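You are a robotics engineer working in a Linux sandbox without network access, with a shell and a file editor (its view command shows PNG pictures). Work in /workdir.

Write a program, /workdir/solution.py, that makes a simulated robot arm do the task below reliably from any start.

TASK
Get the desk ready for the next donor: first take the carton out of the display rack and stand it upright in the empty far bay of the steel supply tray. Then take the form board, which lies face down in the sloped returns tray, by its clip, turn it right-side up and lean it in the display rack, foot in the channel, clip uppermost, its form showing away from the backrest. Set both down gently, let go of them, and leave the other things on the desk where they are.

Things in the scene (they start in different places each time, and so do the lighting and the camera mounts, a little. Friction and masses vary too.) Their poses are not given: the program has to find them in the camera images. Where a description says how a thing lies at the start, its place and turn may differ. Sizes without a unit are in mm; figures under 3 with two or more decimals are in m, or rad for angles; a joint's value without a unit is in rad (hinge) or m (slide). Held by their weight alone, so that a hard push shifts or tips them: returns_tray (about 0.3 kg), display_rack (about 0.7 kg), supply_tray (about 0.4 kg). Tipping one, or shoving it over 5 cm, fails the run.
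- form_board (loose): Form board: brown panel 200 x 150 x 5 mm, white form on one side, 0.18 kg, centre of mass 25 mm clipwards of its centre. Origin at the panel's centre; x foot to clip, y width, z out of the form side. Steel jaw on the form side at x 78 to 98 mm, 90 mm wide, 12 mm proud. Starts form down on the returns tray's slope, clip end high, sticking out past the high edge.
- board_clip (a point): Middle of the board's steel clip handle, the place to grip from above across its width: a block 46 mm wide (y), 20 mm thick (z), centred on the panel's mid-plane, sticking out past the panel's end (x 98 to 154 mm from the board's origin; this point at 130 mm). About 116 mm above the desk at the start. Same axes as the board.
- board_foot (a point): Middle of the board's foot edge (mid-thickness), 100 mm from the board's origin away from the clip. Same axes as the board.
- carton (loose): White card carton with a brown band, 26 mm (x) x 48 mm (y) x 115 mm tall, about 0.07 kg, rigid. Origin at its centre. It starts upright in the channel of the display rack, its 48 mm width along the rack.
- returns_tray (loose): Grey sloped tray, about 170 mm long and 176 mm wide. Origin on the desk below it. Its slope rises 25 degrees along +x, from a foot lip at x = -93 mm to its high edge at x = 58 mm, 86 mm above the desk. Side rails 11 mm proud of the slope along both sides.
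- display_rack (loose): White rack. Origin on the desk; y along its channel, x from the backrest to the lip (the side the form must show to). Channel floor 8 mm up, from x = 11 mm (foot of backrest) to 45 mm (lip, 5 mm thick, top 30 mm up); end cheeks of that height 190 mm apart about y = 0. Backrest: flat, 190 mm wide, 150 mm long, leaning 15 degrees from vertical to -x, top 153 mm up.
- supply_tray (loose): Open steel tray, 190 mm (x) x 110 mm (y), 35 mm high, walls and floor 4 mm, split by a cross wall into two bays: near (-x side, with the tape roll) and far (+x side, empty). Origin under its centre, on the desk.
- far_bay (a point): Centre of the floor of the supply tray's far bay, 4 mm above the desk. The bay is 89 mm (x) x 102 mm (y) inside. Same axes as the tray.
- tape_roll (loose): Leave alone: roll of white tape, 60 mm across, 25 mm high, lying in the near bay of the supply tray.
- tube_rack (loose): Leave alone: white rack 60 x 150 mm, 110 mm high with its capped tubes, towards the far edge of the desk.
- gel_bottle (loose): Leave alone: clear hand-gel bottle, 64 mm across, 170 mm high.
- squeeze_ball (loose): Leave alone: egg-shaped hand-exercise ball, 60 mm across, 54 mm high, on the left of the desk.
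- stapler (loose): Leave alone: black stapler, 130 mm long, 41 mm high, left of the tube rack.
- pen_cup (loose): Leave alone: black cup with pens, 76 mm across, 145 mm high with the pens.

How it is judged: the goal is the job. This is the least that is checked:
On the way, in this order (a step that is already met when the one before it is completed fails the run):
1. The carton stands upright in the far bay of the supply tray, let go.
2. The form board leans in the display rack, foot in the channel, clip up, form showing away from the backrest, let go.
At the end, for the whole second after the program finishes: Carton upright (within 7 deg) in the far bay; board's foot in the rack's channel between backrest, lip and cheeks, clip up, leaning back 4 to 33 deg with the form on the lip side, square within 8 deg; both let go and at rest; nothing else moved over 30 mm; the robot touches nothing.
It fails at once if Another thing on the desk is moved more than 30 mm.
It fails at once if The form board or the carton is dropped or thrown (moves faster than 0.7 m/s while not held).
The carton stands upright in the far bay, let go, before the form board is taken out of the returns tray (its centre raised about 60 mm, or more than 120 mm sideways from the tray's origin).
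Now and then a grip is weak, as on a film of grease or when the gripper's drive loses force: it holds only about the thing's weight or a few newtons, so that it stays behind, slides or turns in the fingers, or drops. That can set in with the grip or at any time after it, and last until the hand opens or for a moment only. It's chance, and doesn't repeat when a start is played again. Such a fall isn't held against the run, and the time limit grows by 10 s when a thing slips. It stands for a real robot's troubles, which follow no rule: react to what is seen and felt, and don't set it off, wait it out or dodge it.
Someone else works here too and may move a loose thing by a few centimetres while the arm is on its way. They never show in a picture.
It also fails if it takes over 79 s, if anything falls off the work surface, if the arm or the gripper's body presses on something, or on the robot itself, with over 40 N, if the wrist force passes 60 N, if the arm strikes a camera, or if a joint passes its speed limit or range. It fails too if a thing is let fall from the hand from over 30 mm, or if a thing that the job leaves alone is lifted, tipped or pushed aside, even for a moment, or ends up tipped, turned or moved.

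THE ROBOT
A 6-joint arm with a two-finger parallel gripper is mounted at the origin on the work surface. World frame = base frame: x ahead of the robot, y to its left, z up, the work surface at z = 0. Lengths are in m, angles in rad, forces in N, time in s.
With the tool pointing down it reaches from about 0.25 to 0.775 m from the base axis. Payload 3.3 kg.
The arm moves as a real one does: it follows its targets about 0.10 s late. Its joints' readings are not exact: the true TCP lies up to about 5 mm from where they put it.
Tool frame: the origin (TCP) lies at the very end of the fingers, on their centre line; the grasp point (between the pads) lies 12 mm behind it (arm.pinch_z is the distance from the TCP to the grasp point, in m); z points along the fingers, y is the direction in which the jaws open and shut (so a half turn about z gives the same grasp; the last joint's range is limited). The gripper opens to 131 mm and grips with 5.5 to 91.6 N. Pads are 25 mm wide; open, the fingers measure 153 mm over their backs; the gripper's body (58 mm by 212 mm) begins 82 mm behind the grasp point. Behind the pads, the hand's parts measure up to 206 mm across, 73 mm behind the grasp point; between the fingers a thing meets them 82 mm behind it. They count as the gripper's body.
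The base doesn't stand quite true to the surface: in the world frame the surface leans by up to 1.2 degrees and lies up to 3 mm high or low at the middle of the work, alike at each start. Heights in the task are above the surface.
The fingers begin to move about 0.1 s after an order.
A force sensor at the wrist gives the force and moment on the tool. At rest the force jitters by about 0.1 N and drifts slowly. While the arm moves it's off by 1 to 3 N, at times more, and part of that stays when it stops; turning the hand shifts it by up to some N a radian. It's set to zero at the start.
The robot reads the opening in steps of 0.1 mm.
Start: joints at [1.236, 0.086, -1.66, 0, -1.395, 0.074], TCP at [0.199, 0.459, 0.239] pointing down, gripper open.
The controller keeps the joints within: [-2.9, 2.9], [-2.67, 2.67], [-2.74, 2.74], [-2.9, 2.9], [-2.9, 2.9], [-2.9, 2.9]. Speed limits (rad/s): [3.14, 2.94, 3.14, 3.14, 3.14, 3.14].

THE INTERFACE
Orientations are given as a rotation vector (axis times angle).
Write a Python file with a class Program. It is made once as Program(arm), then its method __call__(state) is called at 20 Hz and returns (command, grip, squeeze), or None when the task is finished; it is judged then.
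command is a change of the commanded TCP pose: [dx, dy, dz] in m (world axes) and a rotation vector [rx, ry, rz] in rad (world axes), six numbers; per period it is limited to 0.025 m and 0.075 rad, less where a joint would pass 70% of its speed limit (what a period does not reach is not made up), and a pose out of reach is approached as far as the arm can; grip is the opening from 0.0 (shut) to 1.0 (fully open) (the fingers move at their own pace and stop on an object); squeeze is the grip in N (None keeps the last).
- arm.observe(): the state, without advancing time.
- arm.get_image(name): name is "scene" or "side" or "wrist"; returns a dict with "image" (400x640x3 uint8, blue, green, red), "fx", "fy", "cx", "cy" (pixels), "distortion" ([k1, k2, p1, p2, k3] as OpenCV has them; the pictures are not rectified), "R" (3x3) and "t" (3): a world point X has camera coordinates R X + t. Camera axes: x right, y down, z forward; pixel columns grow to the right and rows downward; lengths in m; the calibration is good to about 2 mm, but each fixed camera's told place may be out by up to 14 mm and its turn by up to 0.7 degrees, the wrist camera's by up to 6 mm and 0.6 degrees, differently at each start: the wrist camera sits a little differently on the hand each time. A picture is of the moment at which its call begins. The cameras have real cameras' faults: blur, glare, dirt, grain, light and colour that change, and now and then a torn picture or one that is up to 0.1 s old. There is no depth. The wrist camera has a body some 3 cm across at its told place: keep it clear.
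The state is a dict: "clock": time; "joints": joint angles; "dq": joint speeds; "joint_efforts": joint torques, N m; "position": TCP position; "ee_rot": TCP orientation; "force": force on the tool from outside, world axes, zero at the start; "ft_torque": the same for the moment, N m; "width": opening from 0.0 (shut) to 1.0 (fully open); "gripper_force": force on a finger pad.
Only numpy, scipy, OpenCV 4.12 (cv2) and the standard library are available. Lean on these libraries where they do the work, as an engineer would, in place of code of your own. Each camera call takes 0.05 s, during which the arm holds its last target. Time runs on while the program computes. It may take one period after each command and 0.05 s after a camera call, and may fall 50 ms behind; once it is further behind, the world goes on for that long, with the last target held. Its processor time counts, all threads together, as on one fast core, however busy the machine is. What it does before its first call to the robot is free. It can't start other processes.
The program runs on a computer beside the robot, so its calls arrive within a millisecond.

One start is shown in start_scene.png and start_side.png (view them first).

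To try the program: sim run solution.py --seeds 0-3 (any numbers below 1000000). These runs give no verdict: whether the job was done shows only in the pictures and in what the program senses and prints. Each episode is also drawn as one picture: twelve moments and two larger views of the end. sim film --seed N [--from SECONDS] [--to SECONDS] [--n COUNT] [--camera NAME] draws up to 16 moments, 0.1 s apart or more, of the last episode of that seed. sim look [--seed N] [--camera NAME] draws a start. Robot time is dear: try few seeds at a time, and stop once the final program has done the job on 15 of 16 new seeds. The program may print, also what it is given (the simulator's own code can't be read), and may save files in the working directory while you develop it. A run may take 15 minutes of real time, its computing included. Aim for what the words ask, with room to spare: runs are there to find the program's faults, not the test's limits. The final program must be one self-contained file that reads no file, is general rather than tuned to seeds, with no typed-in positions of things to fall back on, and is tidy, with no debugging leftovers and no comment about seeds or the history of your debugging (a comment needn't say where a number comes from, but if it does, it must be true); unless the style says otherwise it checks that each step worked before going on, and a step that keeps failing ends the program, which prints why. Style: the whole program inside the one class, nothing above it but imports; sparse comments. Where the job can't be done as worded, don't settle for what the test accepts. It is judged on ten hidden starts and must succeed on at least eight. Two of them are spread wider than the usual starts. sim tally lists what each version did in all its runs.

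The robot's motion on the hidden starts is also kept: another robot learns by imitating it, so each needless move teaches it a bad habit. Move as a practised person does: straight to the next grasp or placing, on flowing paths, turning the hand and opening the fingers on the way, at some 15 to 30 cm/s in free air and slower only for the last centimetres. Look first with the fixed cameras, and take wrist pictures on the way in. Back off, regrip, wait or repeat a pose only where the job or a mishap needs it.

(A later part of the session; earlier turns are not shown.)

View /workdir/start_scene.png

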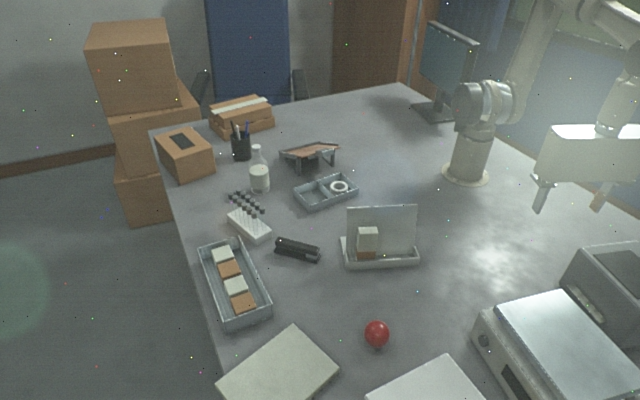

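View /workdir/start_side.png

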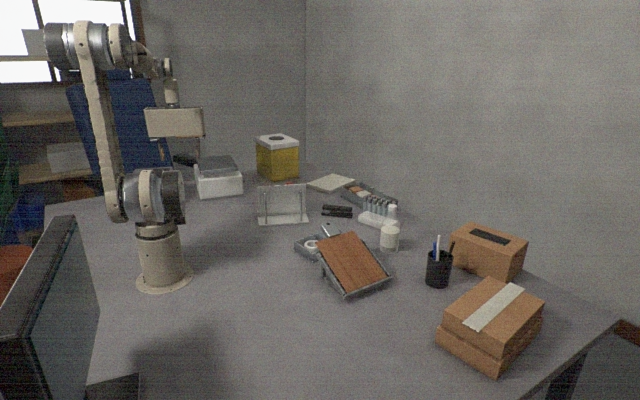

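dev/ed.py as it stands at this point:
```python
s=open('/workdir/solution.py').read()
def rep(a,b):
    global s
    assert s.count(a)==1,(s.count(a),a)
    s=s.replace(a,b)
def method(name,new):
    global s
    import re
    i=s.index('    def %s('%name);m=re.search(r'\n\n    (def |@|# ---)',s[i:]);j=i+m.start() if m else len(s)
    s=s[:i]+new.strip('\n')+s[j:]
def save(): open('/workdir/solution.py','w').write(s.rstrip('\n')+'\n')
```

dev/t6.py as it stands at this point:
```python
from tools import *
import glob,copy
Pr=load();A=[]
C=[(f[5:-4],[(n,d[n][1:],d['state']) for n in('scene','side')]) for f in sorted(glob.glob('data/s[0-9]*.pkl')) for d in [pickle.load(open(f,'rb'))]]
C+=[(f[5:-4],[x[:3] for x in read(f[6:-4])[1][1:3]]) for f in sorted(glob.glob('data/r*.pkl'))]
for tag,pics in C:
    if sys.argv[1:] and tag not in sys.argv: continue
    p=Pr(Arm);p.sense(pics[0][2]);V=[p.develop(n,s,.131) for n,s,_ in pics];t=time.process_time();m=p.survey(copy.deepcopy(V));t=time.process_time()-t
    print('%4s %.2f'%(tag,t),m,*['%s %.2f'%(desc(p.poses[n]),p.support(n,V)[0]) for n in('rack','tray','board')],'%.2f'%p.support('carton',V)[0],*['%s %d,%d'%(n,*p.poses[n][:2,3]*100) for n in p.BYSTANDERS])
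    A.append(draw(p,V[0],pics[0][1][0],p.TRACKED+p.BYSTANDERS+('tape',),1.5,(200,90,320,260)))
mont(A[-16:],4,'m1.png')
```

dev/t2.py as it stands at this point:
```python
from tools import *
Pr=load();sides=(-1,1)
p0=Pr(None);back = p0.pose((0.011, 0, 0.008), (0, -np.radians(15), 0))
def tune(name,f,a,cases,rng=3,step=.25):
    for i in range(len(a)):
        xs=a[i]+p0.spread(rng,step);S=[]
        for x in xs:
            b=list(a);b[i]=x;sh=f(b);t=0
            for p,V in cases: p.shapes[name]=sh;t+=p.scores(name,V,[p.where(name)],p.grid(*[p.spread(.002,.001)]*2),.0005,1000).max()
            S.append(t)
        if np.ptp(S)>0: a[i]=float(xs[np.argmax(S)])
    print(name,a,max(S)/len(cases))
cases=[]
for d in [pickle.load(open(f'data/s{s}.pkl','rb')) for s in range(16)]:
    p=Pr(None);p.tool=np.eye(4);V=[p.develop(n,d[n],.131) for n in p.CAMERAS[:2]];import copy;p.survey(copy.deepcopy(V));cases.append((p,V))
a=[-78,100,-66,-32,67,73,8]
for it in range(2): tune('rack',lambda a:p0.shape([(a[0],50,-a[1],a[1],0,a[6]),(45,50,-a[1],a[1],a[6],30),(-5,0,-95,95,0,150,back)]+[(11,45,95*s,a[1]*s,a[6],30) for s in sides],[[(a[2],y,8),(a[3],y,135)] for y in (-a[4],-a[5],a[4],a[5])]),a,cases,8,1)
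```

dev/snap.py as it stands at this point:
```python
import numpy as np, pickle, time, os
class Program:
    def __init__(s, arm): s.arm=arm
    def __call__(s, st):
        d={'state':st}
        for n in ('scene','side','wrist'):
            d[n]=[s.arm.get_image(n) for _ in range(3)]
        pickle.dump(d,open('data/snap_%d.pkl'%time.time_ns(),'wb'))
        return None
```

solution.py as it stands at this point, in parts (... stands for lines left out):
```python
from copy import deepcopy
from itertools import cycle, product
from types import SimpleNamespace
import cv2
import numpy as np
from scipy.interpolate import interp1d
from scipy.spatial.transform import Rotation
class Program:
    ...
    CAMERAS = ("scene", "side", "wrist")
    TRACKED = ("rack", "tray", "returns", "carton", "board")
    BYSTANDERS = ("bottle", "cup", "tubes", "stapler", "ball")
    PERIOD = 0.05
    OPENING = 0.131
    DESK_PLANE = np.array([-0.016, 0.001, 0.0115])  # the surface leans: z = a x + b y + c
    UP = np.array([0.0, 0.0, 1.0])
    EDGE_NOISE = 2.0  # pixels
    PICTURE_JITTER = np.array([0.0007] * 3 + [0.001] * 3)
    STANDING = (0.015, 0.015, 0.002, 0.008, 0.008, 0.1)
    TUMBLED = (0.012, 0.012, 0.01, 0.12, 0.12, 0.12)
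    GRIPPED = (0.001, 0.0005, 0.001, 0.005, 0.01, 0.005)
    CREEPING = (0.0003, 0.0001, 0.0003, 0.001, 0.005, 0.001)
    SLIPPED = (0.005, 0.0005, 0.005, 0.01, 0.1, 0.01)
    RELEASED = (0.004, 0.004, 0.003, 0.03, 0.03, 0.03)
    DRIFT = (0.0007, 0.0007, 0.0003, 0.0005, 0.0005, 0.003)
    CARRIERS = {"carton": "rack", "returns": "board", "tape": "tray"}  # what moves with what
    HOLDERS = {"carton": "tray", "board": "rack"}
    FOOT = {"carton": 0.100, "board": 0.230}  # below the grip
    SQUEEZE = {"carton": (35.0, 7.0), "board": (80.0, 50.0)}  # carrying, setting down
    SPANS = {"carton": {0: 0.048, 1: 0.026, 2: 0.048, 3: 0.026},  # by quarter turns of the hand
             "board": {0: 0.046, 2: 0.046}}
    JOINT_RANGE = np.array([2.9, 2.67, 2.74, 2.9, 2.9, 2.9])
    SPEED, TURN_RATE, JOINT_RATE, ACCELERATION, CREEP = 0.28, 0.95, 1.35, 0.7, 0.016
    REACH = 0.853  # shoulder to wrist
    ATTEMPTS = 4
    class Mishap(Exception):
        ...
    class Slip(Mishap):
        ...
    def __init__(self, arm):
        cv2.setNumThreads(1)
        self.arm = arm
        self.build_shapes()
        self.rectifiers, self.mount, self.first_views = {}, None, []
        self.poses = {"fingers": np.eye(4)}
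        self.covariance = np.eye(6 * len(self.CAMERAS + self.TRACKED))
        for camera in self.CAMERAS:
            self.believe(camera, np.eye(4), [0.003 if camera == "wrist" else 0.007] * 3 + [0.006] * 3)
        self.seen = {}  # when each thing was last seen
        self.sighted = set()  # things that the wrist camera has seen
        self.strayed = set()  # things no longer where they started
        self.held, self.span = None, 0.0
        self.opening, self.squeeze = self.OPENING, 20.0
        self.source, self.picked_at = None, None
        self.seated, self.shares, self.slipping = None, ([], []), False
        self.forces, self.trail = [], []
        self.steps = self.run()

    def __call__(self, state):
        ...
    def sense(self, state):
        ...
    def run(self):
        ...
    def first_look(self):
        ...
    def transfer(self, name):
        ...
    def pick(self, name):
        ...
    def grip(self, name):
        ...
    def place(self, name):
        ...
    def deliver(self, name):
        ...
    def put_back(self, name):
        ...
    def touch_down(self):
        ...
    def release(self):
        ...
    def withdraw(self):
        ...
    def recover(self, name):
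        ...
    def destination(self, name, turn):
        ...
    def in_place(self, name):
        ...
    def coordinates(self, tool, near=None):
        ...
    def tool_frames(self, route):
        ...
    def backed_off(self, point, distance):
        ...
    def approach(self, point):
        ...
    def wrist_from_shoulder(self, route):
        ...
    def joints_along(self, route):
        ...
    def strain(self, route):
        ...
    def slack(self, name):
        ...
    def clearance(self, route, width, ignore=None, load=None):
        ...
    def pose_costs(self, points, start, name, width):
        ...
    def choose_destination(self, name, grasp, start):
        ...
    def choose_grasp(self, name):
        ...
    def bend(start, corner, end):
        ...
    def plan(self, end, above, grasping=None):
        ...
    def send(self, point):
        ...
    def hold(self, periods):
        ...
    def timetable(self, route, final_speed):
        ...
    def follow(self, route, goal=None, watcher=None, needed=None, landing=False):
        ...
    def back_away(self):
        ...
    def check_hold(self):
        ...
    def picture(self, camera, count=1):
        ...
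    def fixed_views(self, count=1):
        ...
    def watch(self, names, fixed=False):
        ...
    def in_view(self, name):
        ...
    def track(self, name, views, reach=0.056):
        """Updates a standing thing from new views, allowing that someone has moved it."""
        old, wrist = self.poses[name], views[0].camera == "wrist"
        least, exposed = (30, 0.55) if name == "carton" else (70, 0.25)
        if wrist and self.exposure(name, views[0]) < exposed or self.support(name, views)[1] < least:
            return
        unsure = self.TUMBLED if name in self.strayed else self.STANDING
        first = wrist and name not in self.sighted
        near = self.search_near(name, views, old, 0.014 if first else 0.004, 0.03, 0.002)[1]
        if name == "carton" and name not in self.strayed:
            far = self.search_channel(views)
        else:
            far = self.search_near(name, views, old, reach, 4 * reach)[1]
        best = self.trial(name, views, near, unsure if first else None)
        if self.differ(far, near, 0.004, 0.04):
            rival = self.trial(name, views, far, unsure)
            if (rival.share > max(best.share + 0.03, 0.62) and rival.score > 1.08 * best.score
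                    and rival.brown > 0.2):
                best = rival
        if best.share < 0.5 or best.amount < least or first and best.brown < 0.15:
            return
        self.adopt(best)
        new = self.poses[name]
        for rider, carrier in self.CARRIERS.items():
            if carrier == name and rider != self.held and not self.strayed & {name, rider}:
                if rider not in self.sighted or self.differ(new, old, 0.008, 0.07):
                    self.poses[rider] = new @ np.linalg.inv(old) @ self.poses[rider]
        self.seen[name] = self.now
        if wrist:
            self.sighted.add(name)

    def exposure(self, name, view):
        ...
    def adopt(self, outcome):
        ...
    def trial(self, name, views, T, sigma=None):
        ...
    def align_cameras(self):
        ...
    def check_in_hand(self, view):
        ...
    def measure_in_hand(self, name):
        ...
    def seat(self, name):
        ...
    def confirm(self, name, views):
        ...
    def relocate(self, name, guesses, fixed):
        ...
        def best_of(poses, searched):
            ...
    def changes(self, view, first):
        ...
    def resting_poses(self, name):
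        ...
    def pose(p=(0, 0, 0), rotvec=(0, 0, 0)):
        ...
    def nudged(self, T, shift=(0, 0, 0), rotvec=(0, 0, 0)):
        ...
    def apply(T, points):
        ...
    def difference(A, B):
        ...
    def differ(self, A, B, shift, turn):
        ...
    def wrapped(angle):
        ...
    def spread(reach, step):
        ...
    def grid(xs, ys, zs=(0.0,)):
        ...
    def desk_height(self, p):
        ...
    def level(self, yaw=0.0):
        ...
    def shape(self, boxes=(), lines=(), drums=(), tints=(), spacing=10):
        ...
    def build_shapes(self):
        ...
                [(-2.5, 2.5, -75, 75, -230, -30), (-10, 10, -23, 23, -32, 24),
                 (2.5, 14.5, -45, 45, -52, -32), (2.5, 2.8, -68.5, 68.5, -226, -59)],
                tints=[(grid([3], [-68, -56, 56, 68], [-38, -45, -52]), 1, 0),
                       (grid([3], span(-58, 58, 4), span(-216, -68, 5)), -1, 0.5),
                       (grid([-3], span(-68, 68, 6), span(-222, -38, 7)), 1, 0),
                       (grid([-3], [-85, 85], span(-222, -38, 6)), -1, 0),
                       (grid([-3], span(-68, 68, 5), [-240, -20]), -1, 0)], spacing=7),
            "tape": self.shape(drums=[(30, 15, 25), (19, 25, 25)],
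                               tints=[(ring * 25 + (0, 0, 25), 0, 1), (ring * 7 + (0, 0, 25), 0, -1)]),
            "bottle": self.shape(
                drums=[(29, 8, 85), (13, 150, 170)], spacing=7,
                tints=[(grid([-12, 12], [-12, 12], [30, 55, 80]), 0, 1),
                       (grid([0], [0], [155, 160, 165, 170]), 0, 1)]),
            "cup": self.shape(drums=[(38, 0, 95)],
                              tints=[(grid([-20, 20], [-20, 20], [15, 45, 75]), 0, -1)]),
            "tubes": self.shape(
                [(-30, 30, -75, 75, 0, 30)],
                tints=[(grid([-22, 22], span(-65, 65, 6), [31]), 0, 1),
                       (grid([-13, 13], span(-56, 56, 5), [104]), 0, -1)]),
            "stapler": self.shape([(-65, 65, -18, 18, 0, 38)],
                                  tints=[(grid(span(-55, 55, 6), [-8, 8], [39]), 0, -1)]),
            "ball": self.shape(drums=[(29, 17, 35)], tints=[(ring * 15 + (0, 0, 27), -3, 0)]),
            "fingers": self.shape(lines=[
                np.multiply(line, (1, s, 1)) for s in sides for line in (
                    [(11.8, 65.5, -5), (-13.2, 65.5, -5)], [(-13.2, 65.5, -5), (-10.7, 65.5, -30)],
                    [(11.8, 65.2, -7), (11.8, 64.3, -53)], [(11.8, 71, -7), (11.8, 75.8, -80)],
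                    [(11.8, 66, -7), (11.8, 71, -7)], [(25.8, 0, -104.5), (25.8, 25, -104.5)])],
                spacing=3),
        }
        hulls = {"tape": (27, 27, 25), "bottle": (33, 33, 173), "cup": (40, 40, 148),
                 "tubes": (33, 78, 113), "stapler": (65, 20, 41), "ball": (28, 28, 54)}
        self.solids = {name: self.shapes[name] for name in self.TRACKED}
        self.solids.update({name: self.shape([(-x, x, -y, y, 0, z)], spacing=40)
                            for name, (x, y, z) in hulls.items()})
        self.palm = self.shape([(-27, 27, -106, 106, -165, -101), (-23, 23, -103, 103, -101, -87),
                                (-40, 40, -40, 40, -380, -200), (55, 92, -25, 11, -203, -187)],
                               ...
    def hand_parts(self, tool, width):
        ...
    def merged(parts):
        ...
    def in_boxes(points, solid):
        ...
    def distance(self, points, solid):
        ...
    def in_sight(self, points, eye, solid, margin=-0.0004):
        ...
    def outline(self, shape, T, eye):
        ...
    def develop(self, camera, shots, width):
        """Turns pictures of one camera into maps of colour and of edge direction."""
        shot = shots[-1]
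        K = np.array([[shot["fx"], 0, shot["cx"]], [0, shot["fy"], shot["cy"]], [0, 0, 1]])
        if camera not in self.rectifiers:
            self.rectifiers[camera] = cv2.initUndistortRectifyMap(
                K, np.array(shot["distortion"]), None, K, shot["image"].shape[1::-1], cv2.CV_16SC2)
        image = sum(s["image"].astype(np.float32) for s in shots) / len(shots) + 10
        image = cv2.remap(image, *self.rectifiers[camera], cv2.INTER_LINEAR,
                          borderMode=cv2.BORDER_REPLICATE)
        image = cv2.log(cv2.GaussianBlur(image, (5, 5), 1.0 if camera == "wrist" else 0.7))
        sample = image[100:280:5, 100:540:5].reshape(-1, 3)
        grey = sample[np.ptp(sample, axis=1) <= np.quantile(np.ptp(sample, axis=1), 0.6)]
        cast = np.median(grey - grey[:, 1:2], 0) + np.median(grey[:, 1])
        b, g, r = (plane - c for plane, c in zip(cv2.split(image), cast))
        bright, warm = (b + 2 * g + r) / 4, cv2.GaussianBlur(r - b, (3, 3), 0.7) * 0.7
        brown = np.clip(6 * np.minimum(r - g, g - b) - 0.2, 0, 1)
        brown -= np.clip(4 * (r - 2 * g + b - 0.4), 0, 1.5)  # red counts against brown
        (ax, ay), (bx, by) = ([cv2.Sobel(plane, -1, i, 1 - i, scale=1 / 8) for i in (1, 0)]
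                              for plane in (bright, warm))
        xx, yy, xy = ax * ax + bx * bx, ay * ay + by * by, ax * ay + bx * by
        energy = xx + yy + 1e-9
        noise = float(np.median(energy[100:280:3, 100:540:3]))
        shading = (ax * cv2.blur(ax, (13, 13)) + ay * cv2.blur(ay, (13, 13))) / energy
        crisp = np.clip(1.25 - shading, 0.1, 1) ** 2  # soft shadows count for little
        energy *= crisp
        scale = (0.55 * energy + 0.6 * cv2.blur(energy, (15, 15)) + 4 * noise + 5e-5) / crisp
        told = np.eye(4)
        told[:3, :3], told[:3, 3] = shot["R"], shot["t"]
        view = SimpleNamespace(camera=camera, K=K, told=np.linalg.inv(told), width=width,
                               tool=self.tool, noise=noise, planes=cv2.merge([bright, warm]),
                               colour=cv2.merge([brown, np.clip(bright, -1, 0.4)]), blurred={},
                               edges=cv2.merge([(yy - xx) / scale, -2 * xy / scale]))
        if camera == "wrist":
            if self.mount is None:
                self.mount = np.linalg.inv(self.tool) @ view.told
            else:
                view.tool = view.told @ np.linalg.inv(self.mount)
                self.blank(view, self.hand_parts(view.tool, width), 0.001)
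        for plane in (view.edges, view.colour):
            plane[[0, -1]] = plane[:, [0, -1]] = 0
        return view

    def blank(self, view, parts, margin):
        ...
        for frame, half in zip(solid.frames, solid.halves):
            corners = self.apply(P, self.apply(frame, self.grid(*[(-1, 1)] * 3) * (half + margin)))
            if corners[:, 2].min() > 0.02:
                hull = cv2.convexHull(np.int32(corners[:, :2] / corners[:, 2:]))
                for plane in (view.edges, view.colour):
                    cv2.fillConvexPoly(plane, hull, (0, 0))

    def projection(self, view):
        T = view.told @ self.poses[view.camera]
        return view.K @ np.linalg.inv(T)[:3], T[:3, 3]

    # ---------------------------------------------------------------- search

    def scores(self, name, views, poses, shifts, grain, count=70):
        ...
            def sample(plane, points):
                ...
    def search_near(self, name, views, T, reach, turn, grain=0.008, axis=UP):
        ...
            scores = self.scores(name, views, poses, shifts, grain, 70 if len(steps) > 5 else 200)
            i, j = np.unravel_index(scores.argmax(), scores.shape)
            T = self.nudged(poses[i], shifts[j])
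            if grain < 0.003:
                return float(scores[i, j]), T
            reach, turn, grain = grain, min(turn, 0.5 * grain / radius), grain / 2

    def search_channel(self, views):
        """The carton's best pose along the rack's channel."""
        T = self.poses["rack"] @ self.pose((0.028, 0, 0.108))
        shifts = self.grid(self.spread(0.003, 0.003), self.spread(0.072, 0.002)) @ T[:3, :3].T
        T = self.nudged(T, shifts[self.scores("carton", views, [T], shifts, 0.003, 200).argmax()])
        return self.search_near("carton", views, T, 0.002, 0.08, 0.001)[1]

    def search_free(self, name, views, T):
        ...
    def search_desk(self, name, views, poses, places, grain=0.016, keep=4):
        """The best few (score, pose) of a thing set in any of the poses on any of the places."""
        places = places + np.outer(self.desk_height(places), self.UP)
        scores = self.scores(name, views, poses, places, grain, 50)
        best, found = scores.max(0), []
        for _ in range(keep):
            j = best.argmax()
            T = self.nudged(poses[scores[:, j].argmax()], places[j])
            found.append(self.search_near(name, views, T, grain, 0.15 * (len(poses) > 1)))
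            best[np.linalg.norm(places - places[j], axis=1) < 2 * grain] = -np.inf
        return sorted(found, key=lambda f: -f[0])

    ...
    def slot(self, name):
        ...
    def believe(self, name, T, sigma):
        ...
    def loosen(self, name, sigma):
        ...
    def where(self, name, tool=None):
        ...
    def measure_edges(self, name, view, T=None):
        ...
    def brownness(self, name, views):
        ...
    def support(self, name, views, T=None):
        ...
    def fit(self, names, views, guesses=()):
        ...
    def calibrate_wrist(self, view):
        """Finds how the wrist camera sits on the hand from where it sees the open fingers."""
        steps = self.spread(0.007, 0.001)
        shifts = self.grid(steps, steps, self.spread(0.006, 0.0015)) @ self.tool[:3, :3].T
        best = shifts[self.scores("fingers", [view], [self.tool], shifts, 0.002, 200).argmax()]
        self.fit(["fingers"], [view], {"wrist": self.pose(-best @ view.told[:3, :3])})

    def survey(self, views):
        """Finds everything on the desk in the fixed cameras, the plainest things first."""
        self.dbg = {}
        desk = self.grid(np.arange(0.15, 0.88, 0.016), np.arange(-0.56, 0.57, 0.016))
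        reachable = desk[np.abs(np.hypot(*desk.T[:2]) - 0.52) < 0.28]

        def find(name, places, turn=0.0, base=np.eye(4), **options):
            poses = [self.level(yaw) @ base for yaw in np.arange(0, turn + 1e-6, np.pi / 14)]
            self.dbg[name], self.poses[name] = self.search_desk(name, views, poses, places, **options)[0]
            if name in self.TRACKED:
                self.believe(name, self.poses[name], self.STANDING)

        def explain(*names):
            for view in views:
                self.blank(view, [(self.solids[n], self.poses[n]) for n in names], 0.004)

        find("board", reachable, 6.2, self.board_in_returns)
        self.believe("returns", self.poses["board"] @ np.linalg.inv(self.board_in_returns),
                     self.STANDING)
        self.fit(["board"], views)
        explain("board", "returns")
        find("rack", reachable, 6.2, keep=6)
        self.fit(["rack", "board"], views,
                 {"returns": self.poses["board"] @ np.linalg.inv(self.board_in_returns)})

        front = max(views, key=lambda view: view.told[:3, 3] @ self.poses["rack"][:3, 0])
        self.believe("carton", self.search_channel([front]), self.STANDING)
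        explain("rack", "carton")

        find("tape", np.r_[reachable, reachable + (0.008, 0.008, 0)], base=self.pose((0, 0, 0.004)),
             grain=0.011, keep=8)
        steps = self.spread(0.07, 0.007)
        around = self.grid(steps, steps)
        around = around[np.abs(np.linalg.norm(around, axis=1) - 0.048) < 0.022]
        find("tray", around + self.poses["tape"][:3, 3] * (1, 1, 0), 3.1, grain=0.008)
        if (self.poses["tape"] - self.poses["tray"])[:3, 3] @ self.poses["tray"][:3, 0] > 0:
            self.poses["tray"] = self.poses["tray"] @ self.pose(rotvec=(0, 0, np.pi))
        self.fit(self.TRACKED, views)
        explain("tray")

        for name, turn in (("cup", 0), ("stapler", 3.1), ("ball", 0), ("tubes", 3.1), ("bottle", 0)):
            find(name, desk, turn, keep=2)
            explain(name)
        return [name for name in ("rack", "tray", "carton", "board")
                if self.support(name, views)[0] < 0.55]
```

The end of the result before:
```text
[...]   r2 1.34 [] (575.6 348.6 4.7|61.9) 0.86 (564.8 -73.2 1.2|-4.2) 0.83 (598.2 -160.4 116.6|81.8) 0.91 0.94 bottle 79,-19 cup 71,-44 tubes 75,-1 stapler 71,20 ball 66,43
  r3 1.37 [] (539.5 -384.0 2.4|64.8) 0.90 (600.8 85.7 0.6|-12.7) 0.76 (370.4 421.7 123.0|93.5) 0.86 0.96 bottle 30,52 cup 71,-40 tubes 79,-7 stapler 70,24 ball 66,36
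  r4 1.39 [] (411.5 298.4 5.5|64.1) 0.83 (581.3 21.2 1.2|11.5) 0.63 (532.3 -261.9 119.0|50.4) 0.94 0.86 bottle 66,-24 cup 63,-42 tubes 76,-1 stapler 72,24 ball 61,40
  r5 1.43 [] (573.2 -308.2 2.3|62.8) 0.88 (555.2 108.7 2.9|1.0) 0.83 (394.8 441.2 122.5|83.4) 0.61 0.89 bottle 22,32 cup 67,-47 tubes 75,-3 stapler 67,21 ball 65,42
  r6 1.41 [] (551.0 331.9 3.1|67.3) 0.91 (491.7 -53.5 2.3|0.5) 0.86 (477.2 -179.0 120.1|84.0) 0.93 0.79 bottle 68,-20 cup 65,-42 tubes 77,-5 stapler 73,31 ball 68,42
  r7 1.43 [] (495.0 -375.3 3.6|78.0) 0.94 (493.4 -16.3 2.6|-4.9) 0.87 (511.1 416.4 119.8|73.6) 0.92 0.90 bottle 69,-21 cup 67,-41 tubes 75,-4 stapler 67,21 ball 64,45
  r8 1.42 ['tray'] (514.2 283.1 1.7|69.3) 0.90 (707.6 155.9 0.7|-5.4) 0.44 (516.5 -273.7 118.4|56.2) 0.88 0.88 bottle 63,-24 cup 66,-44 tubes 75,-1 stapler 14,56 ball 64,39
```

```bash
cd /workdir/dev; python3 - <<'E'
from ed import *
method('survey','''
    def survey(self, views):
        """Finds everything on the desk in the fixed cameras; returns what it is not sure of."""
        desk = self.grid(np.arange(0.22, 0.9, 0.016), np.arange(-0.54, 0.53, 0.016))
        reachable = desk[np.hypot(*desk.T[:2]) < 0.8]
        fine = np.r_[desk, desk + (0.008, 0.008, 0)]

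        def find(name, places, turn=0.0, base=np.eye(4), **options):
            poses = [self.level(yaw) @ base for yaw in np.arange(0, turn + 1e-6, np.pi / 14)]
            return self.search_desk(name, views, poses, places, **options)

        def explain(*names):
            for view in views:
                self.blank(view, [(self.solids[n], self.poses[n]) for n in names], 0.002)

        self.register(views, {"board": find("board", reachable, 6.2, self.board_in_returns, keep=2)[0][1],
                              "rack": find("rack", reachable, 6.2, keep=5)[0][1]})
        self.believe("returns", self.poses["board"] @ np.linalg.inv(self.board_in_returns),
                     self.STANDING)
        front = max(views, key=lambda view: view.told[:3, 3] @ self.poses["rack"][:3, 0])
        self.believe("carton", self.search_channel([front]), self.STANDING)
        explain("board", "returns", "rack", "carton")

        # The tray is sought around the tape roll, which also tells its near end.
        around = self.grid(self.spread(0.07, 0.007), self.spread(0.07, 0.007))
        around = around[np.abs(np.linalg.norm(around, axis=1) - 0.048) < 0.02]
        pairs = [(tape_score + 2 * score, tape, tray)
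                 for tape_score, tape in find("tape", fine, grain=0.01, keep=8)[:3]
                 for score, tray in find("tray", around + tape[:3, 3] * (1, 1, 0), 3.1, grain=0.007, keep=2)]
        _, self.poses["tape"], tray = max(pairs, key=lambda pair: pair[0])
        tray = self.search_near("tray", views, tray, 0.018, 0.2, 0.003)[1]
        if (self.poses["tape"] - tray)[:3, 3] @ tray[:3, 0] > 0:
            tray = tray @ self.pose(rotvec=(0, 0, np.pi))
        self.believe("tray", tray, self.STANDING)
        self.fit(self.TRACKED, views)
        explain("tray")

        for name, turn in (("bottle", 0), ("cup", 0), ("ball", 0), ("tubes", 3.1), ("stapler", 3.1)):
            found = find(name, desk, turn, keep=2) if turn else find(name, fine, grain=0.011)
            self.poses[name] = found[0][1]
            explain(name)
        return [name for name in ("rack", "tray", "carton", "board")
                if self.support(name, views)[0] < 0.58]

    def register(self, views, rough):
        """Fits roughly found things, allowing for the two cameras' disagreement about all of them."""
        steps = self.spread(0.039, 0.003)
        shifts, n = self.grid(steps, steps), len(steps)
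        poses = {name: [self.nudged(T, rotvec=a * self.UP) for a in self.spread(0.09, 0.03)]
                 for name, T in rough.items()}
        maps = {name: [self.scores(name, [view], poses[name], shifts, 0.004).reshape(-1, n, n)
                       for view in views] for name in rough}

        def combined(name, offset):
            return (maps[name][0] + np.roll(maps[name][1], offset, (2, 1))).reshape(-1, n * n)

        offset = max(product(range(-13, 14), repeat=2),
                     key=lambda o: sum(combined(name, o).max() for name in rough))
        half = np.r_[offset, 0] * 0.0015
        for name in rough:
            i, j = divmod(combined(name, offset).argmax(), n * n)
            self.believe(name, self.nudged(poses[name][i], shifts[j] - half), self.STANDING)
        self.fit(rough, views, {v.camera: self.nudged(self.poses[v.camera], s * half @ v.told[:3, :3])
                                for v, s in zip(views, (-1, 1))})
''')
rep('''drums=[(30, 15, 25), (19, 25, 25)],
                               tints=[(ring * 25 + (0, 0, 25), 0, 1), (ring * 7 + (0, 0, 25), 0, -1)]''','''drums=[(30, 19, 29), (18, 29, 29)],
                               tints=[(ring * 24 + (0, 0, 29), 0, 1), (ring * 7 + (0, 0, 29), 0, -1)]''')
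rep('"tape": (27, 27, 25)','"tape": (27, 27, 29)')
save()
E
cd ..; sed -i "s/^C+=.*/if 'r' in sys.argv[-1][0]: C+=[(f[5:-4],[x[:3] for x in read(f[6:-4])[1][1:3]]) for f in sorted(glob.glob('data\/r*.pkl')) if f[5:-4] in sys.argv]/" dev/t6.py; python3 dev/t6.py
python3 - <<'E'
s=open('/workdir/dev/t2.py').read()
s=s[:s.index('a=[-78')]+'''
a=[29,8,85,13,150,170]
for it in range(2): tune('bottle',lambda a:p0.shape(drums=[a[:3],a[3:]],spacing=5),a,cases,8,2)
a=[30,19,29,18]
tune('tape',lambda a:p0.shape(drums=[a[:3],(a[3],a[2],a[2])],spacing=5),a,cases,3,1)
a=[30,75,30]
tune('tubes',lambda a:p0.shape([(-a[0],a[0],-a[1],a[1],0,a[2])],spacing=5),a,cases,8,2)
a=[65,18,38]
tune('stapler',lambda a:p0.shape([(-a[0],a[0],-a[1],a[1],0,a[2])],spacing=5),a,cases,8,2)
'''
open('/workdir/dev/t2.py','w').write(s)
E
python3 dev/t2.py
```

View /workdir/m1.png

```text
  s0 1.24 [] (374.2 222.4 7.1|74.3) 0.86 (462.0 -41.6 2.9|-7.5) 0.79 (450.8 -219.7 119.8|46.4) 0.95 0.84 bottle 69,-19 cup 61,-41 tubes 77,-1 stapler 74,19 ball 62,36
  s1 1.30 [] (402.3 -202.3 4.6|68.2) 0.92 (462.7 12.2 3.4|5.2) 0.87 (601.6 339.6 119.1|64.2) 0.92 0.75 bottle 71,-19 cup 65,-47 tubes 78,0 stapler 72,33 ball 64,41
 s10 1.37 [] (588.5 315.1 3.2|78.2) 0.88 (654.7 -20.2 0.7|-5.2) 0.89 (587.0 -229.7 117.9|52.3) 0.96 0.88 bottle 67,-20 cup 64,-43 tubes 83,40 stapler 70,16 ball 67,43
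 s11 1.30 [] (498.5 163.7 3.2|63.6) 0.88 (534.1 -102.9 2.8|6.6) 0.84 (599.3 -182.8 118.9|58.4) 0.94 0.99 bottle 68,-19 cup 61,-48 tubes 83,39 stapler 64,26 ball 61,41
 s12 1.33 [] (536.0 -267.6 3.2|62.9) 0.89 (480.4 61.8 3.4|0.0) 0.82 (558.0 398.1 118.8|53.6) 0.94 0.94 bottle 77,4 cup 64,-41 tubes 82,41 stapler 68,21 ball 64,36
 s13 1.40 [] (456.5 -333.9 3.7|60.7) 0.95 (544.5 -123.3 0.2|-4.8) 0.85 (542.3 285.7 120.3|57.9) 0.94 0.90 bottle 63,-24 cup 62,-43 tubes 86,-15 stapler 71,13 ball 62,41
 s14 1.31 [] (382.0 -378.1 5.5|75.8) 0.89 (649.1 77.9 0.4|-0.5) 0.90 (413.5 459.4 121.1|77.8) 0.94 0.94 bottle 62,-21 cup 60,-46 tubes 74,-15 stapler 69,25 ball 60,45
 s15 1.31 [] (481.3 178.6 5.4|-115.5) 0.60 (461.8 -18.1 4.6|-4.5) 0.72 (461.9 -67.0 117.6|87.8) 0.92 0.62 bottle 70,-23 cup 64,-42 tubes 77,0 stapler 69,15 ball 61,40
  s2 1.32 [] (574.8 346.4 4.3|62.2) 0.87 (564.6 -76.2 1.1|-3.5) 0.83 (595.3 -161.9 116.6|82.1) 0.94 0.95 bottle 79,-19 cup 71,-44 tubes 75,-2 stapler 71,19 ball 66,43
  s3 1.25 [] (541.9 -371.8 2.6|64.2) 0.94 (600.7 97.7 2.5|-6.8) 0.81 (371.2 423.3 121.0|93.5) 0.93 0.96 bottle 70,-21 cup 71,-40 tubes 79,-4 stapler 70,24 ball 66,37
  s4 1.36 [] (404.6 290.6 6.4|64.2) 0.90 (585.4 8.5 0.8|1.0) 0.79 (531.5 -260.7 118.9|50.7) 0.95 0.87 bottle 67,-23 cup 63,-42 tubes 76,-1 stapler 71,25 ball 61,40
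  s5 1.29 [] (574.5 -316.7 2.4|62.8) 0.89 (555.6 101.6 1.6|1.2) 0.85 (398.0 417.9 121.8|83.5) 0.88 0.88 bottle 22,30 cup 67,-48 tubes 75,-4 stapler 67,21 ball 66,42
  s6 1.28 [] (552.0 330.7 3.0|67.3) 0.91 (492.9 -55.0 2.4|0.6) 0.85 (477.6 -180.0 120.3|83.9) 0.94 0.80 bottle 68,-20 cup 65,-42 tubes 77,-5 stapler 73,31 ball 68,42
  s7 1.38 [] (494.2 -377.0 3.3|77.9) 0.93 (492.4 -17.4 2.4|-4.3) 0.88 (510.6 416.2 119.8|73.7) 0.93 0.90 bottle 69,-21 cup 67,-41 tubes 75,-4 stapler 67,21 ball 64,45
  s8 1.36 ['tray', 'carton'] (498.6 240.1 6.2|-112.5) 0.60 (359.3 442.6 6.4|170.0) 0.27 (515.7 -278.7 116.5|56.5) 0.89 0.57 bottle 63,-24 cup 66,-45 tubes 84,39 stapler 69,20 ball 64,39
  s9 1.42 [] (406.5 -252.5 4.3|79.9) 0.91 (642.8 -4.6 -0.2|-3.5) 0.87 (577.3 319.0 119.8|75.7) 0.95 0.90 bottle 64,-20 cup 65,-41 tubes 82,40 stapler 73,17 ball 65,35
bottle [33.0, 16.0, 81.0, 15.0, 158.0, 170.0] 0.62406766
bottle [33.0, 24.0, 81.0, 15.0, 164.0, 170.0] 0.6346142
tape [31.0, 19.0, 28.0, 17.0] 0.7639443
tubes [30.0, 75.0, 28.0] 0.47893333
stapler [63.0, 14.0, 38.0] 0.71845824
```

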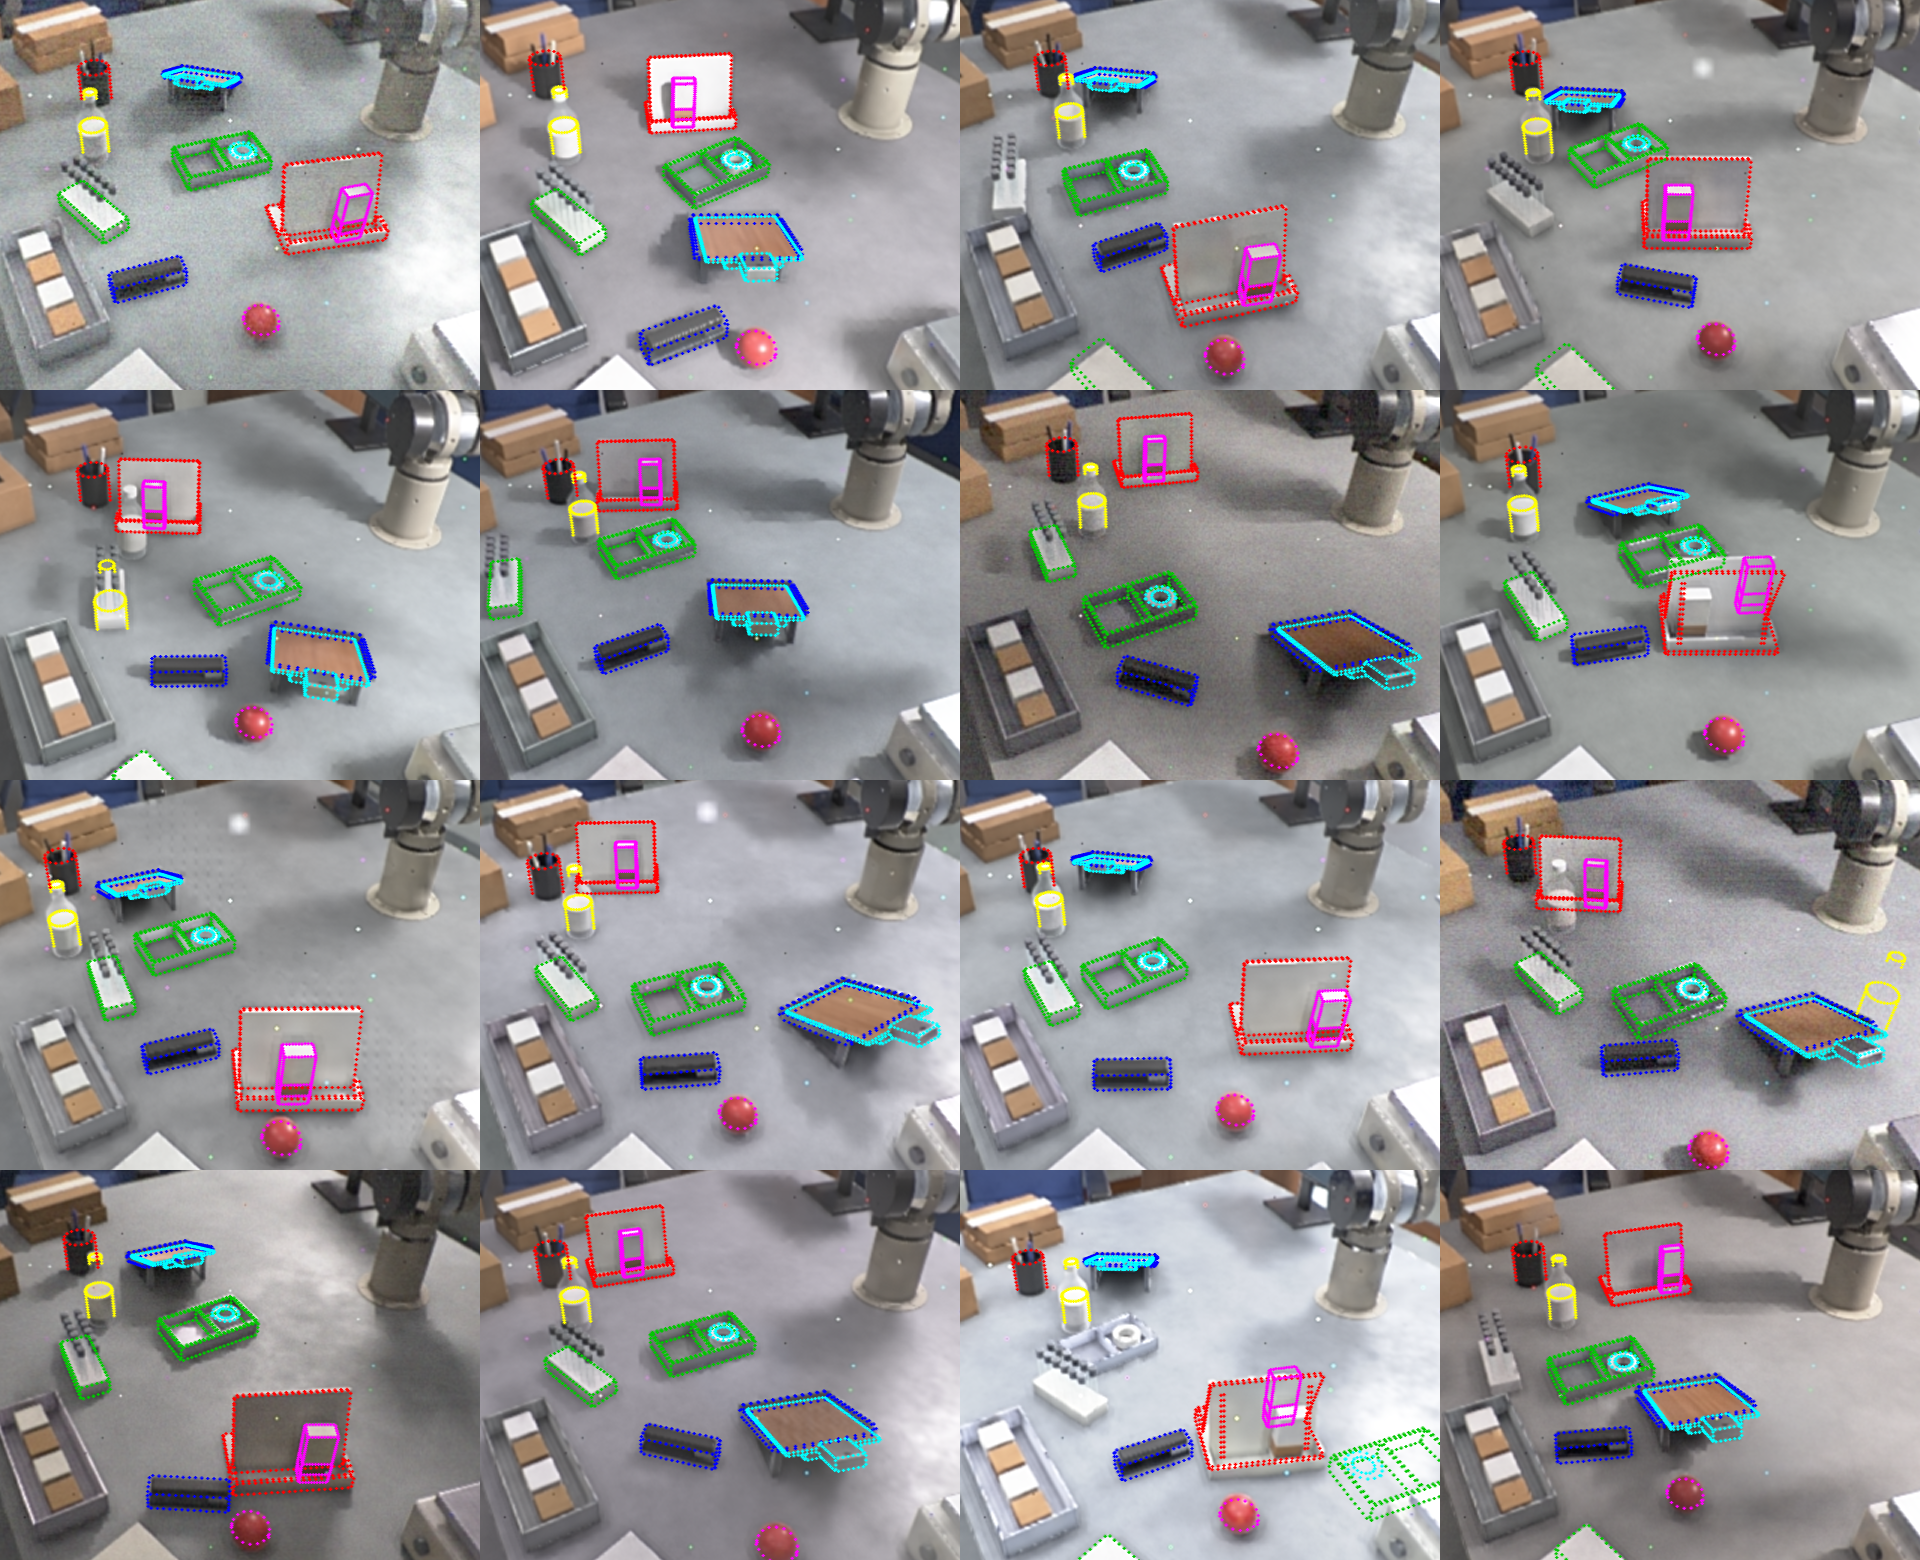

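```bash
cd /workdir; for s in $(seq 100 123); do sim run dev/snap.py --seeds $s >/dev/null; mv data/snap_*.pkl data/s$s.pkl; done; cd dev; python3 - <<'E'
from ed import *
rep('''        best, found = scores.max(0), []
        for _ in range(keep):
            j = best.argmax()
            T = self.nudged(poses[scores[:, j].argmax()], places[j])
''','''        rotations, found = np.array(poses)[:, :3, :3], []
        for _ in range(keep):
            i, j = np.unravel_index(scores.argmax(), scores.shape)
            T = self.nudged(poses[i], places[j])
''')
rep('''            best[np.linalg.norm(places - places[j], axis=1) < 2 * grain] = -np.inf
''','''            alike = (rotations * rotations[i]).sum((1, 2)) > 2.7
            scores[np.ix_(alike, np.linalg.norm(places - places[j], axis=1) < 2.1 * grain)] = -np.inf
''')
rep('''        self.register(views, {"board": find("board", reachable, 6.2, self.board_in_returns, keep=2)[0][1],
                              "rack": find("rack", reachable, 6.2, keep=5)[0][1]})
''','''        def carton_in(rack):
            return self.search_channel(rack, [max(views, key=lambda v: v.told[:3, 3] @ rack[:3, 0])])

        def merit(rack):  # camera by camera, as they do not agree yet
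            found = [self.search_near("rack", [view], rack, 0.016, 0.06) for view in views]
            return sum(score for score, _ in found) + 0.5 * max(carton_in(T)[0] for _, T in found)

        self.register(views, {"board": find("board", reachable, 6.2, self.board_in_returns, keep=2)[0][1],
                              "rack": max((T for _, T in find("rack", reachable, 6.2, keep=6)), key=merit)})
''')
rep('''        front = max(views, key=lambda view: view.told[:3, 3] @ self.poses["rack"][:3, 0])
        self.believe("carton", self.search_channel([front]), self.STANDING)''','''        self.believe("carton", carton_in(self.poses["rack"])[1], self.STANDING)''')
rep('def search_channel(self, views):','def search_channel(self, rack, views):');rep('''best pose along''','best (score, pose) along')
rep('T = self.poses["rack"] @ self.pose((0.028, 0, 0.108))','T = rack @ self.pose((0.028, 0, 0.108))');rep('0.002, 0.08, 0.001)[1]','0.002, 0.08, 0.001)')
rep('self.search_channel(views)','self.search_channel(self.poses["rack"], views)[1]')
rep('''        def explain(*names):
            for view in views:
                self.blank(view, [(self.solids[n], self.poses[n]) for n in names], 0.002)
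''','''        def explain(*names):
            for view, name in product(views, names):
                self.erase_edges(view, name)
''')
rep('''            return self.search_desk(name, views, poses, places, **options)
''','''            known = [(solid, self.poses[n]) for n, solid in self.solids.items() if n in self.poses]
            if known:
                places = places[self.distance(places + 0.03 * self.UP, self.merged(known)) > 0.03]
            return self.search_desk(name, views, poses, places, **options)
''')
rep('''        fine = np.r_[desk, desk + (0.008, 0.008, 0)]
''','''        fine = np.r_[desk, desk + (0.008, 0.008, 0)]
        self.poses = {name: T for name, T in self.poses.items() if name not in self.solids}
        for view in views:
            self.believe(view.camera, np.eye(4), [0.007] * 3 + [0.006] * 3)
''')
rep('''        for camera in self.CAMERAS:
            self.believe(camera, np.eye(4), [0.003 if camera == "wrist" else 0.007] * 3 + [0.006] * 3)
''','''        self.believe("wrist", np.eye(4), [0.003] * 3 + [0.006] * 3)
''')
rep('''    def projection(''','''    def erase_edges(self, view, name):
        """Keeps a found thing's edges from being taken for another's."""
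        P, eye = self.projection(view)
        points, steps, _, _ = self.outline(self.shapes[name], self.poses[name], eye)
        ends = self.apply(P, np.stack([points - steps / 2, points + steps / 2], 1))
        cv2.polylines(view.edges, np.int32(np.round(ends[..., :2] / ends[..., 2:])), False, (0, 0), 2)
        view.blurred = {}

    def projection(''')
rep('''        told = np.eye(4)
''','''        contrast = bright - cv2.blur(bright, (61, 61))
        contrast = np.clip(contrast / (2 * cv2.blur(np.abs(contrast), (41, 41)) + 0.15), -1, 0.7)
        told = np.eye(4)
''')
rep('np.clip(bright, -1, 0.4)','contrast')
rep('drums=[(29, 8, 85), (13, 150, 170)]','drums=[(31, 12, 81), (15, 152, 170)]');rep('[30, 55, 80]','[30, 50, 75]')
rep('(-65, 65, -18, 18, 0, 38)','(-64, 64, -15, 15, 0, 38)');rep('(-30, 30, -75, 75, 0, 30)','(-30, 30, -75, 75, 0, 28)')
rep('(("bottle", 0), ("cup", 0), ("ball", 0), ("tubes", 3.1), ("stapler", 3.1))','(("cup", 0), ("ball", 0), ("stapler", 3.1), ("tubes", 3.1), ("bottle", 0))')
rep('find(name, desk, turn, keep=2) if','find(name, desk, turn) if')
save()
E
cd ..; python3 dev/t6.py
```

```text
  s0 1.33 [] (373.9 222.4 7.0|74.3) 0.86 (461.0 -41.0 3.0|-7.1) 0.78 (450.4 -219.9 119.8|46.4) 0.95 0.84 bottle 69,-19 cup 61,-41 tubes 77,-1 stapler 74,19 ball 62,36
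  s1 1.42 [] (402.5 -201.7 4.5|68.2) 0.92 (463.1 13.5 3.3|6.2) 0.86 (601.8 340.0 119.1|64.2) 0.92 0.75 bottle 71,-19 cup 65,-47 tubes 78,0 stapler 91,27 ball 74,33
 s10 1.38 [] (588.3 315.6 3.0|77.8) 0.89 (654.1 -20.0 0.6|-5.3) 0.89 (586.5 -229.7 117.9|52.4) 0.96 0.87 bottle 67,-20 cup 64,-43 tubes 85,-9 stapler 70,16 ball 67,43
s100 1.27 ['board'] (499.6 254.4 3.8|77.7) 0.89 (484.3 32.3 3.7|5.9) 0.87 (496.5 -364.6 119.9|62.2) 0.49 0.77 bottle 62,-23 cup 61,-43 tubes 75,-4 stapler 68,18 ball 63,33
s101 1.27 [] (616.8 -322.7 2.1|68.0) 0.87 (465.5 33.0 1.6|0.0) 0.89 (550.8 414.9 119.9|63.9) 0.92 0.97 bottle 73,-20 cup 61,-47 tubes 79,1 stapler 70,23 ball 64,42
s102 1.37 [] (423.2 249.7 5.0|73.4) 0.89 (522.0 58.4 1.4|5.4) 0.91 (581.8 -200.5 118.1|85.7) 0.94 0.87 bottle 70,-19 cup 66,-49 tubes 82,39 stapler 68,16 ball 60,36
s103 1.48 [] (526.0 -329.6 3.4|73.9) 0.90 (442.8 88.7 4.5|-6.0) 0.85 (520.1 404.2 119.3|98.2) 0.94 0.88 bottle 64,-17 cup 66,-45 tubes 74,-5 stapler 73,18 ball 62,41
s104 1.29 [] (514.4 372.7 2.6|67.6) 0.89 (602.1 108.8 0.4|-0.1) 0.88 (629.3 -181.2 115.8|49.3) 0.85 0.88 bottle 72,-15 cup 63,-48 tubes 76,3 stapler 70,21 ball 89,16
s105 1.31 [] (438.0 214.4 5.1|70.8) 0.87 (492.0 -38.5 2.0|2.4) 0.91 (600.6 -296.3 118.6|44.1) 0.94 0.92 bottle 70,-20 cup 66,-49 tubes 74,0 stapler 70,18 ball 63,43
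s106 1.31 [] (437.8 -253.3 5.4|64.6) 0.93 (589.0 -38.3 0.2|-6.8) 0.87 (426.6 452.9 119.7|78.9) 0.90 0.97 bottle 66,-19 cup 62,-40 tubes 76,3 stapler 68,27 ball 62,45
s107 1.37 [] (412.3 157.3 4.0|80.4) 0.90 (628.1 -18.9 0.2|-3.9) 0.86 (544.7 -179.5 120.1|84.0) 0.95 0.79 bottle 68,-22 cup 65,-46 tubes 91,-11 stapler 67,15 ball 62,39
s108 1.48 [] (356.9 308.1 6.2|77.8) 0.85 (473.0 40.8 3.2|-6.8) 0.84 (513.1 -304.4 119.7|49.9) 0.92 0.86 bottle 65,-22 cup 63,-47 tubes 77,-2 stapler 69,17 ball 58,39
s109 1.42 [] (553.9 -210.4 1.1|70.6) 0.97 (628.7 62.0 1.5|1.1) 0.86 (583.5 408.2 119.9|54.3) 0.96 1.00 bottle 70,-26 cup 62,-41 tubes 76,-7 stapler 72,21 ball 62,44
 s11 1.38 [] (498.4 163.7 3.2|63.6) 0.88 (534.1 -103.1 2.8|6.7) 0.83 (599.2 -182.9 118.9|58.4) 0.94 0.99 bottle 68,-19 cup 61,-48 tubes 79,-3 stapler 64,26 ball 61,41
s110 1.43 [] (599.5 -234.3 2.1|73.9) 0.94 (627.4 -38.8 1.8|3.2) 0.86 (535.0 295.6 118.8|79.4) 0.94 0.95 bottle 22,49 cup 63,-41 tubes 78,6 stapler 69,23 ball 67,38
s111 1.48 [] (569.3 221.0 3.9|79.9) 0.85 (662.8 -62.6 0.9|1.3) 0.67 (408.1 -155.0 120.6|86.3) 0.90 0.87 bottle 64,-20 cup 68,-42 tubes 76,11 stapler 72,34 ball 61,40
s112 1.39 [] (451.4 219.9 3.7|65.4) 0.88 (645.3 -39.3 1.7|-7.6) 0.82 (517.6 -249.8 119.7|65.0) 0.89 0.86 bottle 70,-19 cup 70,-46 tubes 79,12 stapler 66,17 ball 64,41
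s113 1.46 [] (551.4 174.0 3.9|63.5) 0.91 (479.2 -113.3 2.7|6.4) 0.77 (483.0 -233.0 119.4|67.1) 0.92 0.98 bottle 70,-23 cup 63,-41 tubes 72,2 stapler 68,24 ball 62,35
s114 1.40 [] (437.0 -392.3 4.6|71.0) 0.94 (479.3 2.9 2.3|-3.4) 0.80 (467.0 483.8 120.9|95.4) 0.87 0.97 bottle 64,-20 cup 65,-43 tubes 77,0 stapler 66,27 ball 64,42
s115 1.44 [] (527.2 -324.2 2.8|69.2) 0.93 (516.5 -18.8 2.0|-4.1) 0.89 (541.8 386.4 119.9|86.0) 0.93 0.84 bottle 69,-26 cup 65,-44 tubes 80,-9 stapler 74,20 ball 68,40
s116 1.53 [] (409.7 141.2 3.4|71.0) 0.97 (606.1 -63.6 1.8|2.3) 0.84 (484.6 -230.4 121.3|86.3) 0.92 0.93 bottle 64,-23 cup 67,-48 tubes 78,2 stapler 62,8 ball 67,41
s117 1.36 [] (436.3 255.2 5.4|68.1) 0.87 (545.2 39.1 1.8|4.4) 0.80 (535.5 -326.8 117.9|69.8) 0.88 0.87 bottle 64,-27 cup 69,-49 tubes 76,-2 stapler 73,15 ball 59,36
s118 1.27 [] (606.8 -386.5 2.1|79.5) 0.89 (510.7 -22.9 2.7|6.6) 0.77 (524.5 306.6 120.5|74.9) 0.93 0.65 bottle 65,-22 cup 66,-54 tubes 76,1 stapler 70,19 ball 62,42
s119 1.18 [] (398.5 313.9 6.5|61.4) 0.90 (572.9 -72.7 1.0|-1.3) 0.86 (424.3 -106.4 121.2|77.8) 0.96 0.87 bottle 69,-28 cup 68,-46 tubes 77,-2 stapler 68,23 ball 60,40
 s12 1.22 [] (536.0 -267.6 3.2|62.9) 0.89 (479.8 61.1 3.4|0.2) 0.84 (558.0 398.0 118.8|53.6) 0.94 0.94 bottle 63,-17 cup 64,-41 tubes 74,-3 stapler 68,21 ball 64,36
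s120 1.19 [] (575.8 266.5 1.6|67.2) 0.90 (515.7 -74.2 4.0|-4.4) 0.82 (561.8 -207.8 116.1|64.2) 0.86 0.91 bottle 69,-21 cup 65,-46 tubes 76,0 stapler 60,9 ball 64,38
s121 1.20 [] (428.3 334.4 4.9|69.1) 0.87 (641.5 -116.4 0.7|0.6) 0.77 (452.1 -247.0 119.8|62.0) 0.92 0.82 bottle 60,-25 cup 63,-39 tubes 78,4 stapler 70,18 ball 57,41
s122 1.19 [] (419.2 264.1 5.0|62.3) 0.87 (584.5 2.3 0.3|0.2) 0.87 (629.8 -233.7 118.1|63.3) 0.95 0.86 bottle 72,-18 cup 69,-45 tubes 76,-1 stapler 70,19 ball 61,35
s123 1.29 [] (452.6 -323.6 4.1|65.8) 0.93 (651.6 24.8 0.2|-4.9) 0.86 (567.8 374.2 120.1|71.4) 0.94 0.98 bottle 68,-21 cup 65,-46 tubes 81,-10 stapler 73,19 ball 68,42
 s13 1.27 [] (456.8 -333.9 3.7|60.7) 0.95 (545.5 -123.2 0.1|-4.5) 0.86 (542.5 285.7 120.3|57.9) 0.94 0.90 bottle 64,-24 cup 62,-43 tubes 86,-15 stapler 71,13 ball 62,41
 s14 1.37 [] (382.1 -378.4 5.3|75.9) 0.89 (649.3 78.0 0.4|-0.5) 0.89 (413.7 459.4 121.1|77.8) 0.93 0.94 bottle 62,-21 cup 60,-46 tubes 74,-15 stapler 69,25 ball 60,45
 s15 1.40 [] (486.9 193.8 3.1|67.1) 0.86 (462.9 -14.1 5.1|-6.3) 0.73 (463.0 -63.4 119.8|87.8) 0.93 0.88 bottle 70,-23 cup 64,-41 tubes 77,0 stapler 69,15 ball 61,40
  s2 1.37 [] (574.2 346.2 3.9|62.2) 0.86 (564.0 -76.2 1.1|-3.6) 0.83 (594.6 -161.8 116.5|82.0) 0.94 0.95 bottle 79,-19 cup 71,-44 tubes 75,-1 stapler 71,19 ball 66,43
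  s3 1.39 [] (541.9 -371.8 2.6|64.2) 0.94 (600.7 97.7 2.5|-6.8) 0.81 (371.2 423.3 121.0|93.5) 0.93 0.96 bottle 70,-21 cup 71,-40 tubes 79,-4 stapler 70,24 ball 66,37
  s4 1.35 [] (404.6 290.7 6.5|64.3) 0.90 (585.4 8.4 0.9|0.9) 0.79 (531.5 -260.7 118.9|50.7) 0.95 0.87 bottle 67,-23 cup 63,-42 tubes 76,-1 stapler 71,24 ball 61,40
  s5 1.39 [] (574.3 -317.4 2.4|62.8) 0.89 (555.3 100.6 1.8|0.3) 0.85 (397.9 417.4 121.8|83.5) 0.88 0.88 bottle 65,-22 cup 67,-48 tubes 75,-4 stapler 67,21 ball 66,42
  s6 1.32 [] (552.1 330.8 3.1|67.3) 0.91 (492.8 -55.1 2.4|0.6) 0.85 (477.6 -180.0 120.3|83.9) 0.94 0.79 bottle 68,-20 cup 65,-42 tubes 78,-5 stapler 73,31 ball 68,42
  s7 1.36 [] (494.4 -376.8 3.4|77.9) 0.93 (492.8 -17.3 2.4|-4.6) 0.88 (510.8 416.3 119.9|73.7) 0.92 0.90 bottle 69,-21 cup 67,-41 tubes 75,-4 stapler 67,21 ball 64,45
  s8 1.29 [] (508.2 301.4 5.4|67.9) 0.77 (601.2 -103.2 2.2|1.1) 0.67 (495.8 -266.7 116.5|52.0) 0.67 0.89 bottle 61,-23 cup 65,-44 tubes 88,37 stapler 42,-30 ball 63,40
  s9 1.23 [] (406.4 -252.6 4.3|79.9) 0.91 (642.7 -4.5 -0.2|-3.6) 0.87 (577.2 319.0 119.8|75.7) 0.95 0.90 bottle 64,-20 cup 65,-41 tubes 82,-10 stapler 73,17 ball 65,35
```

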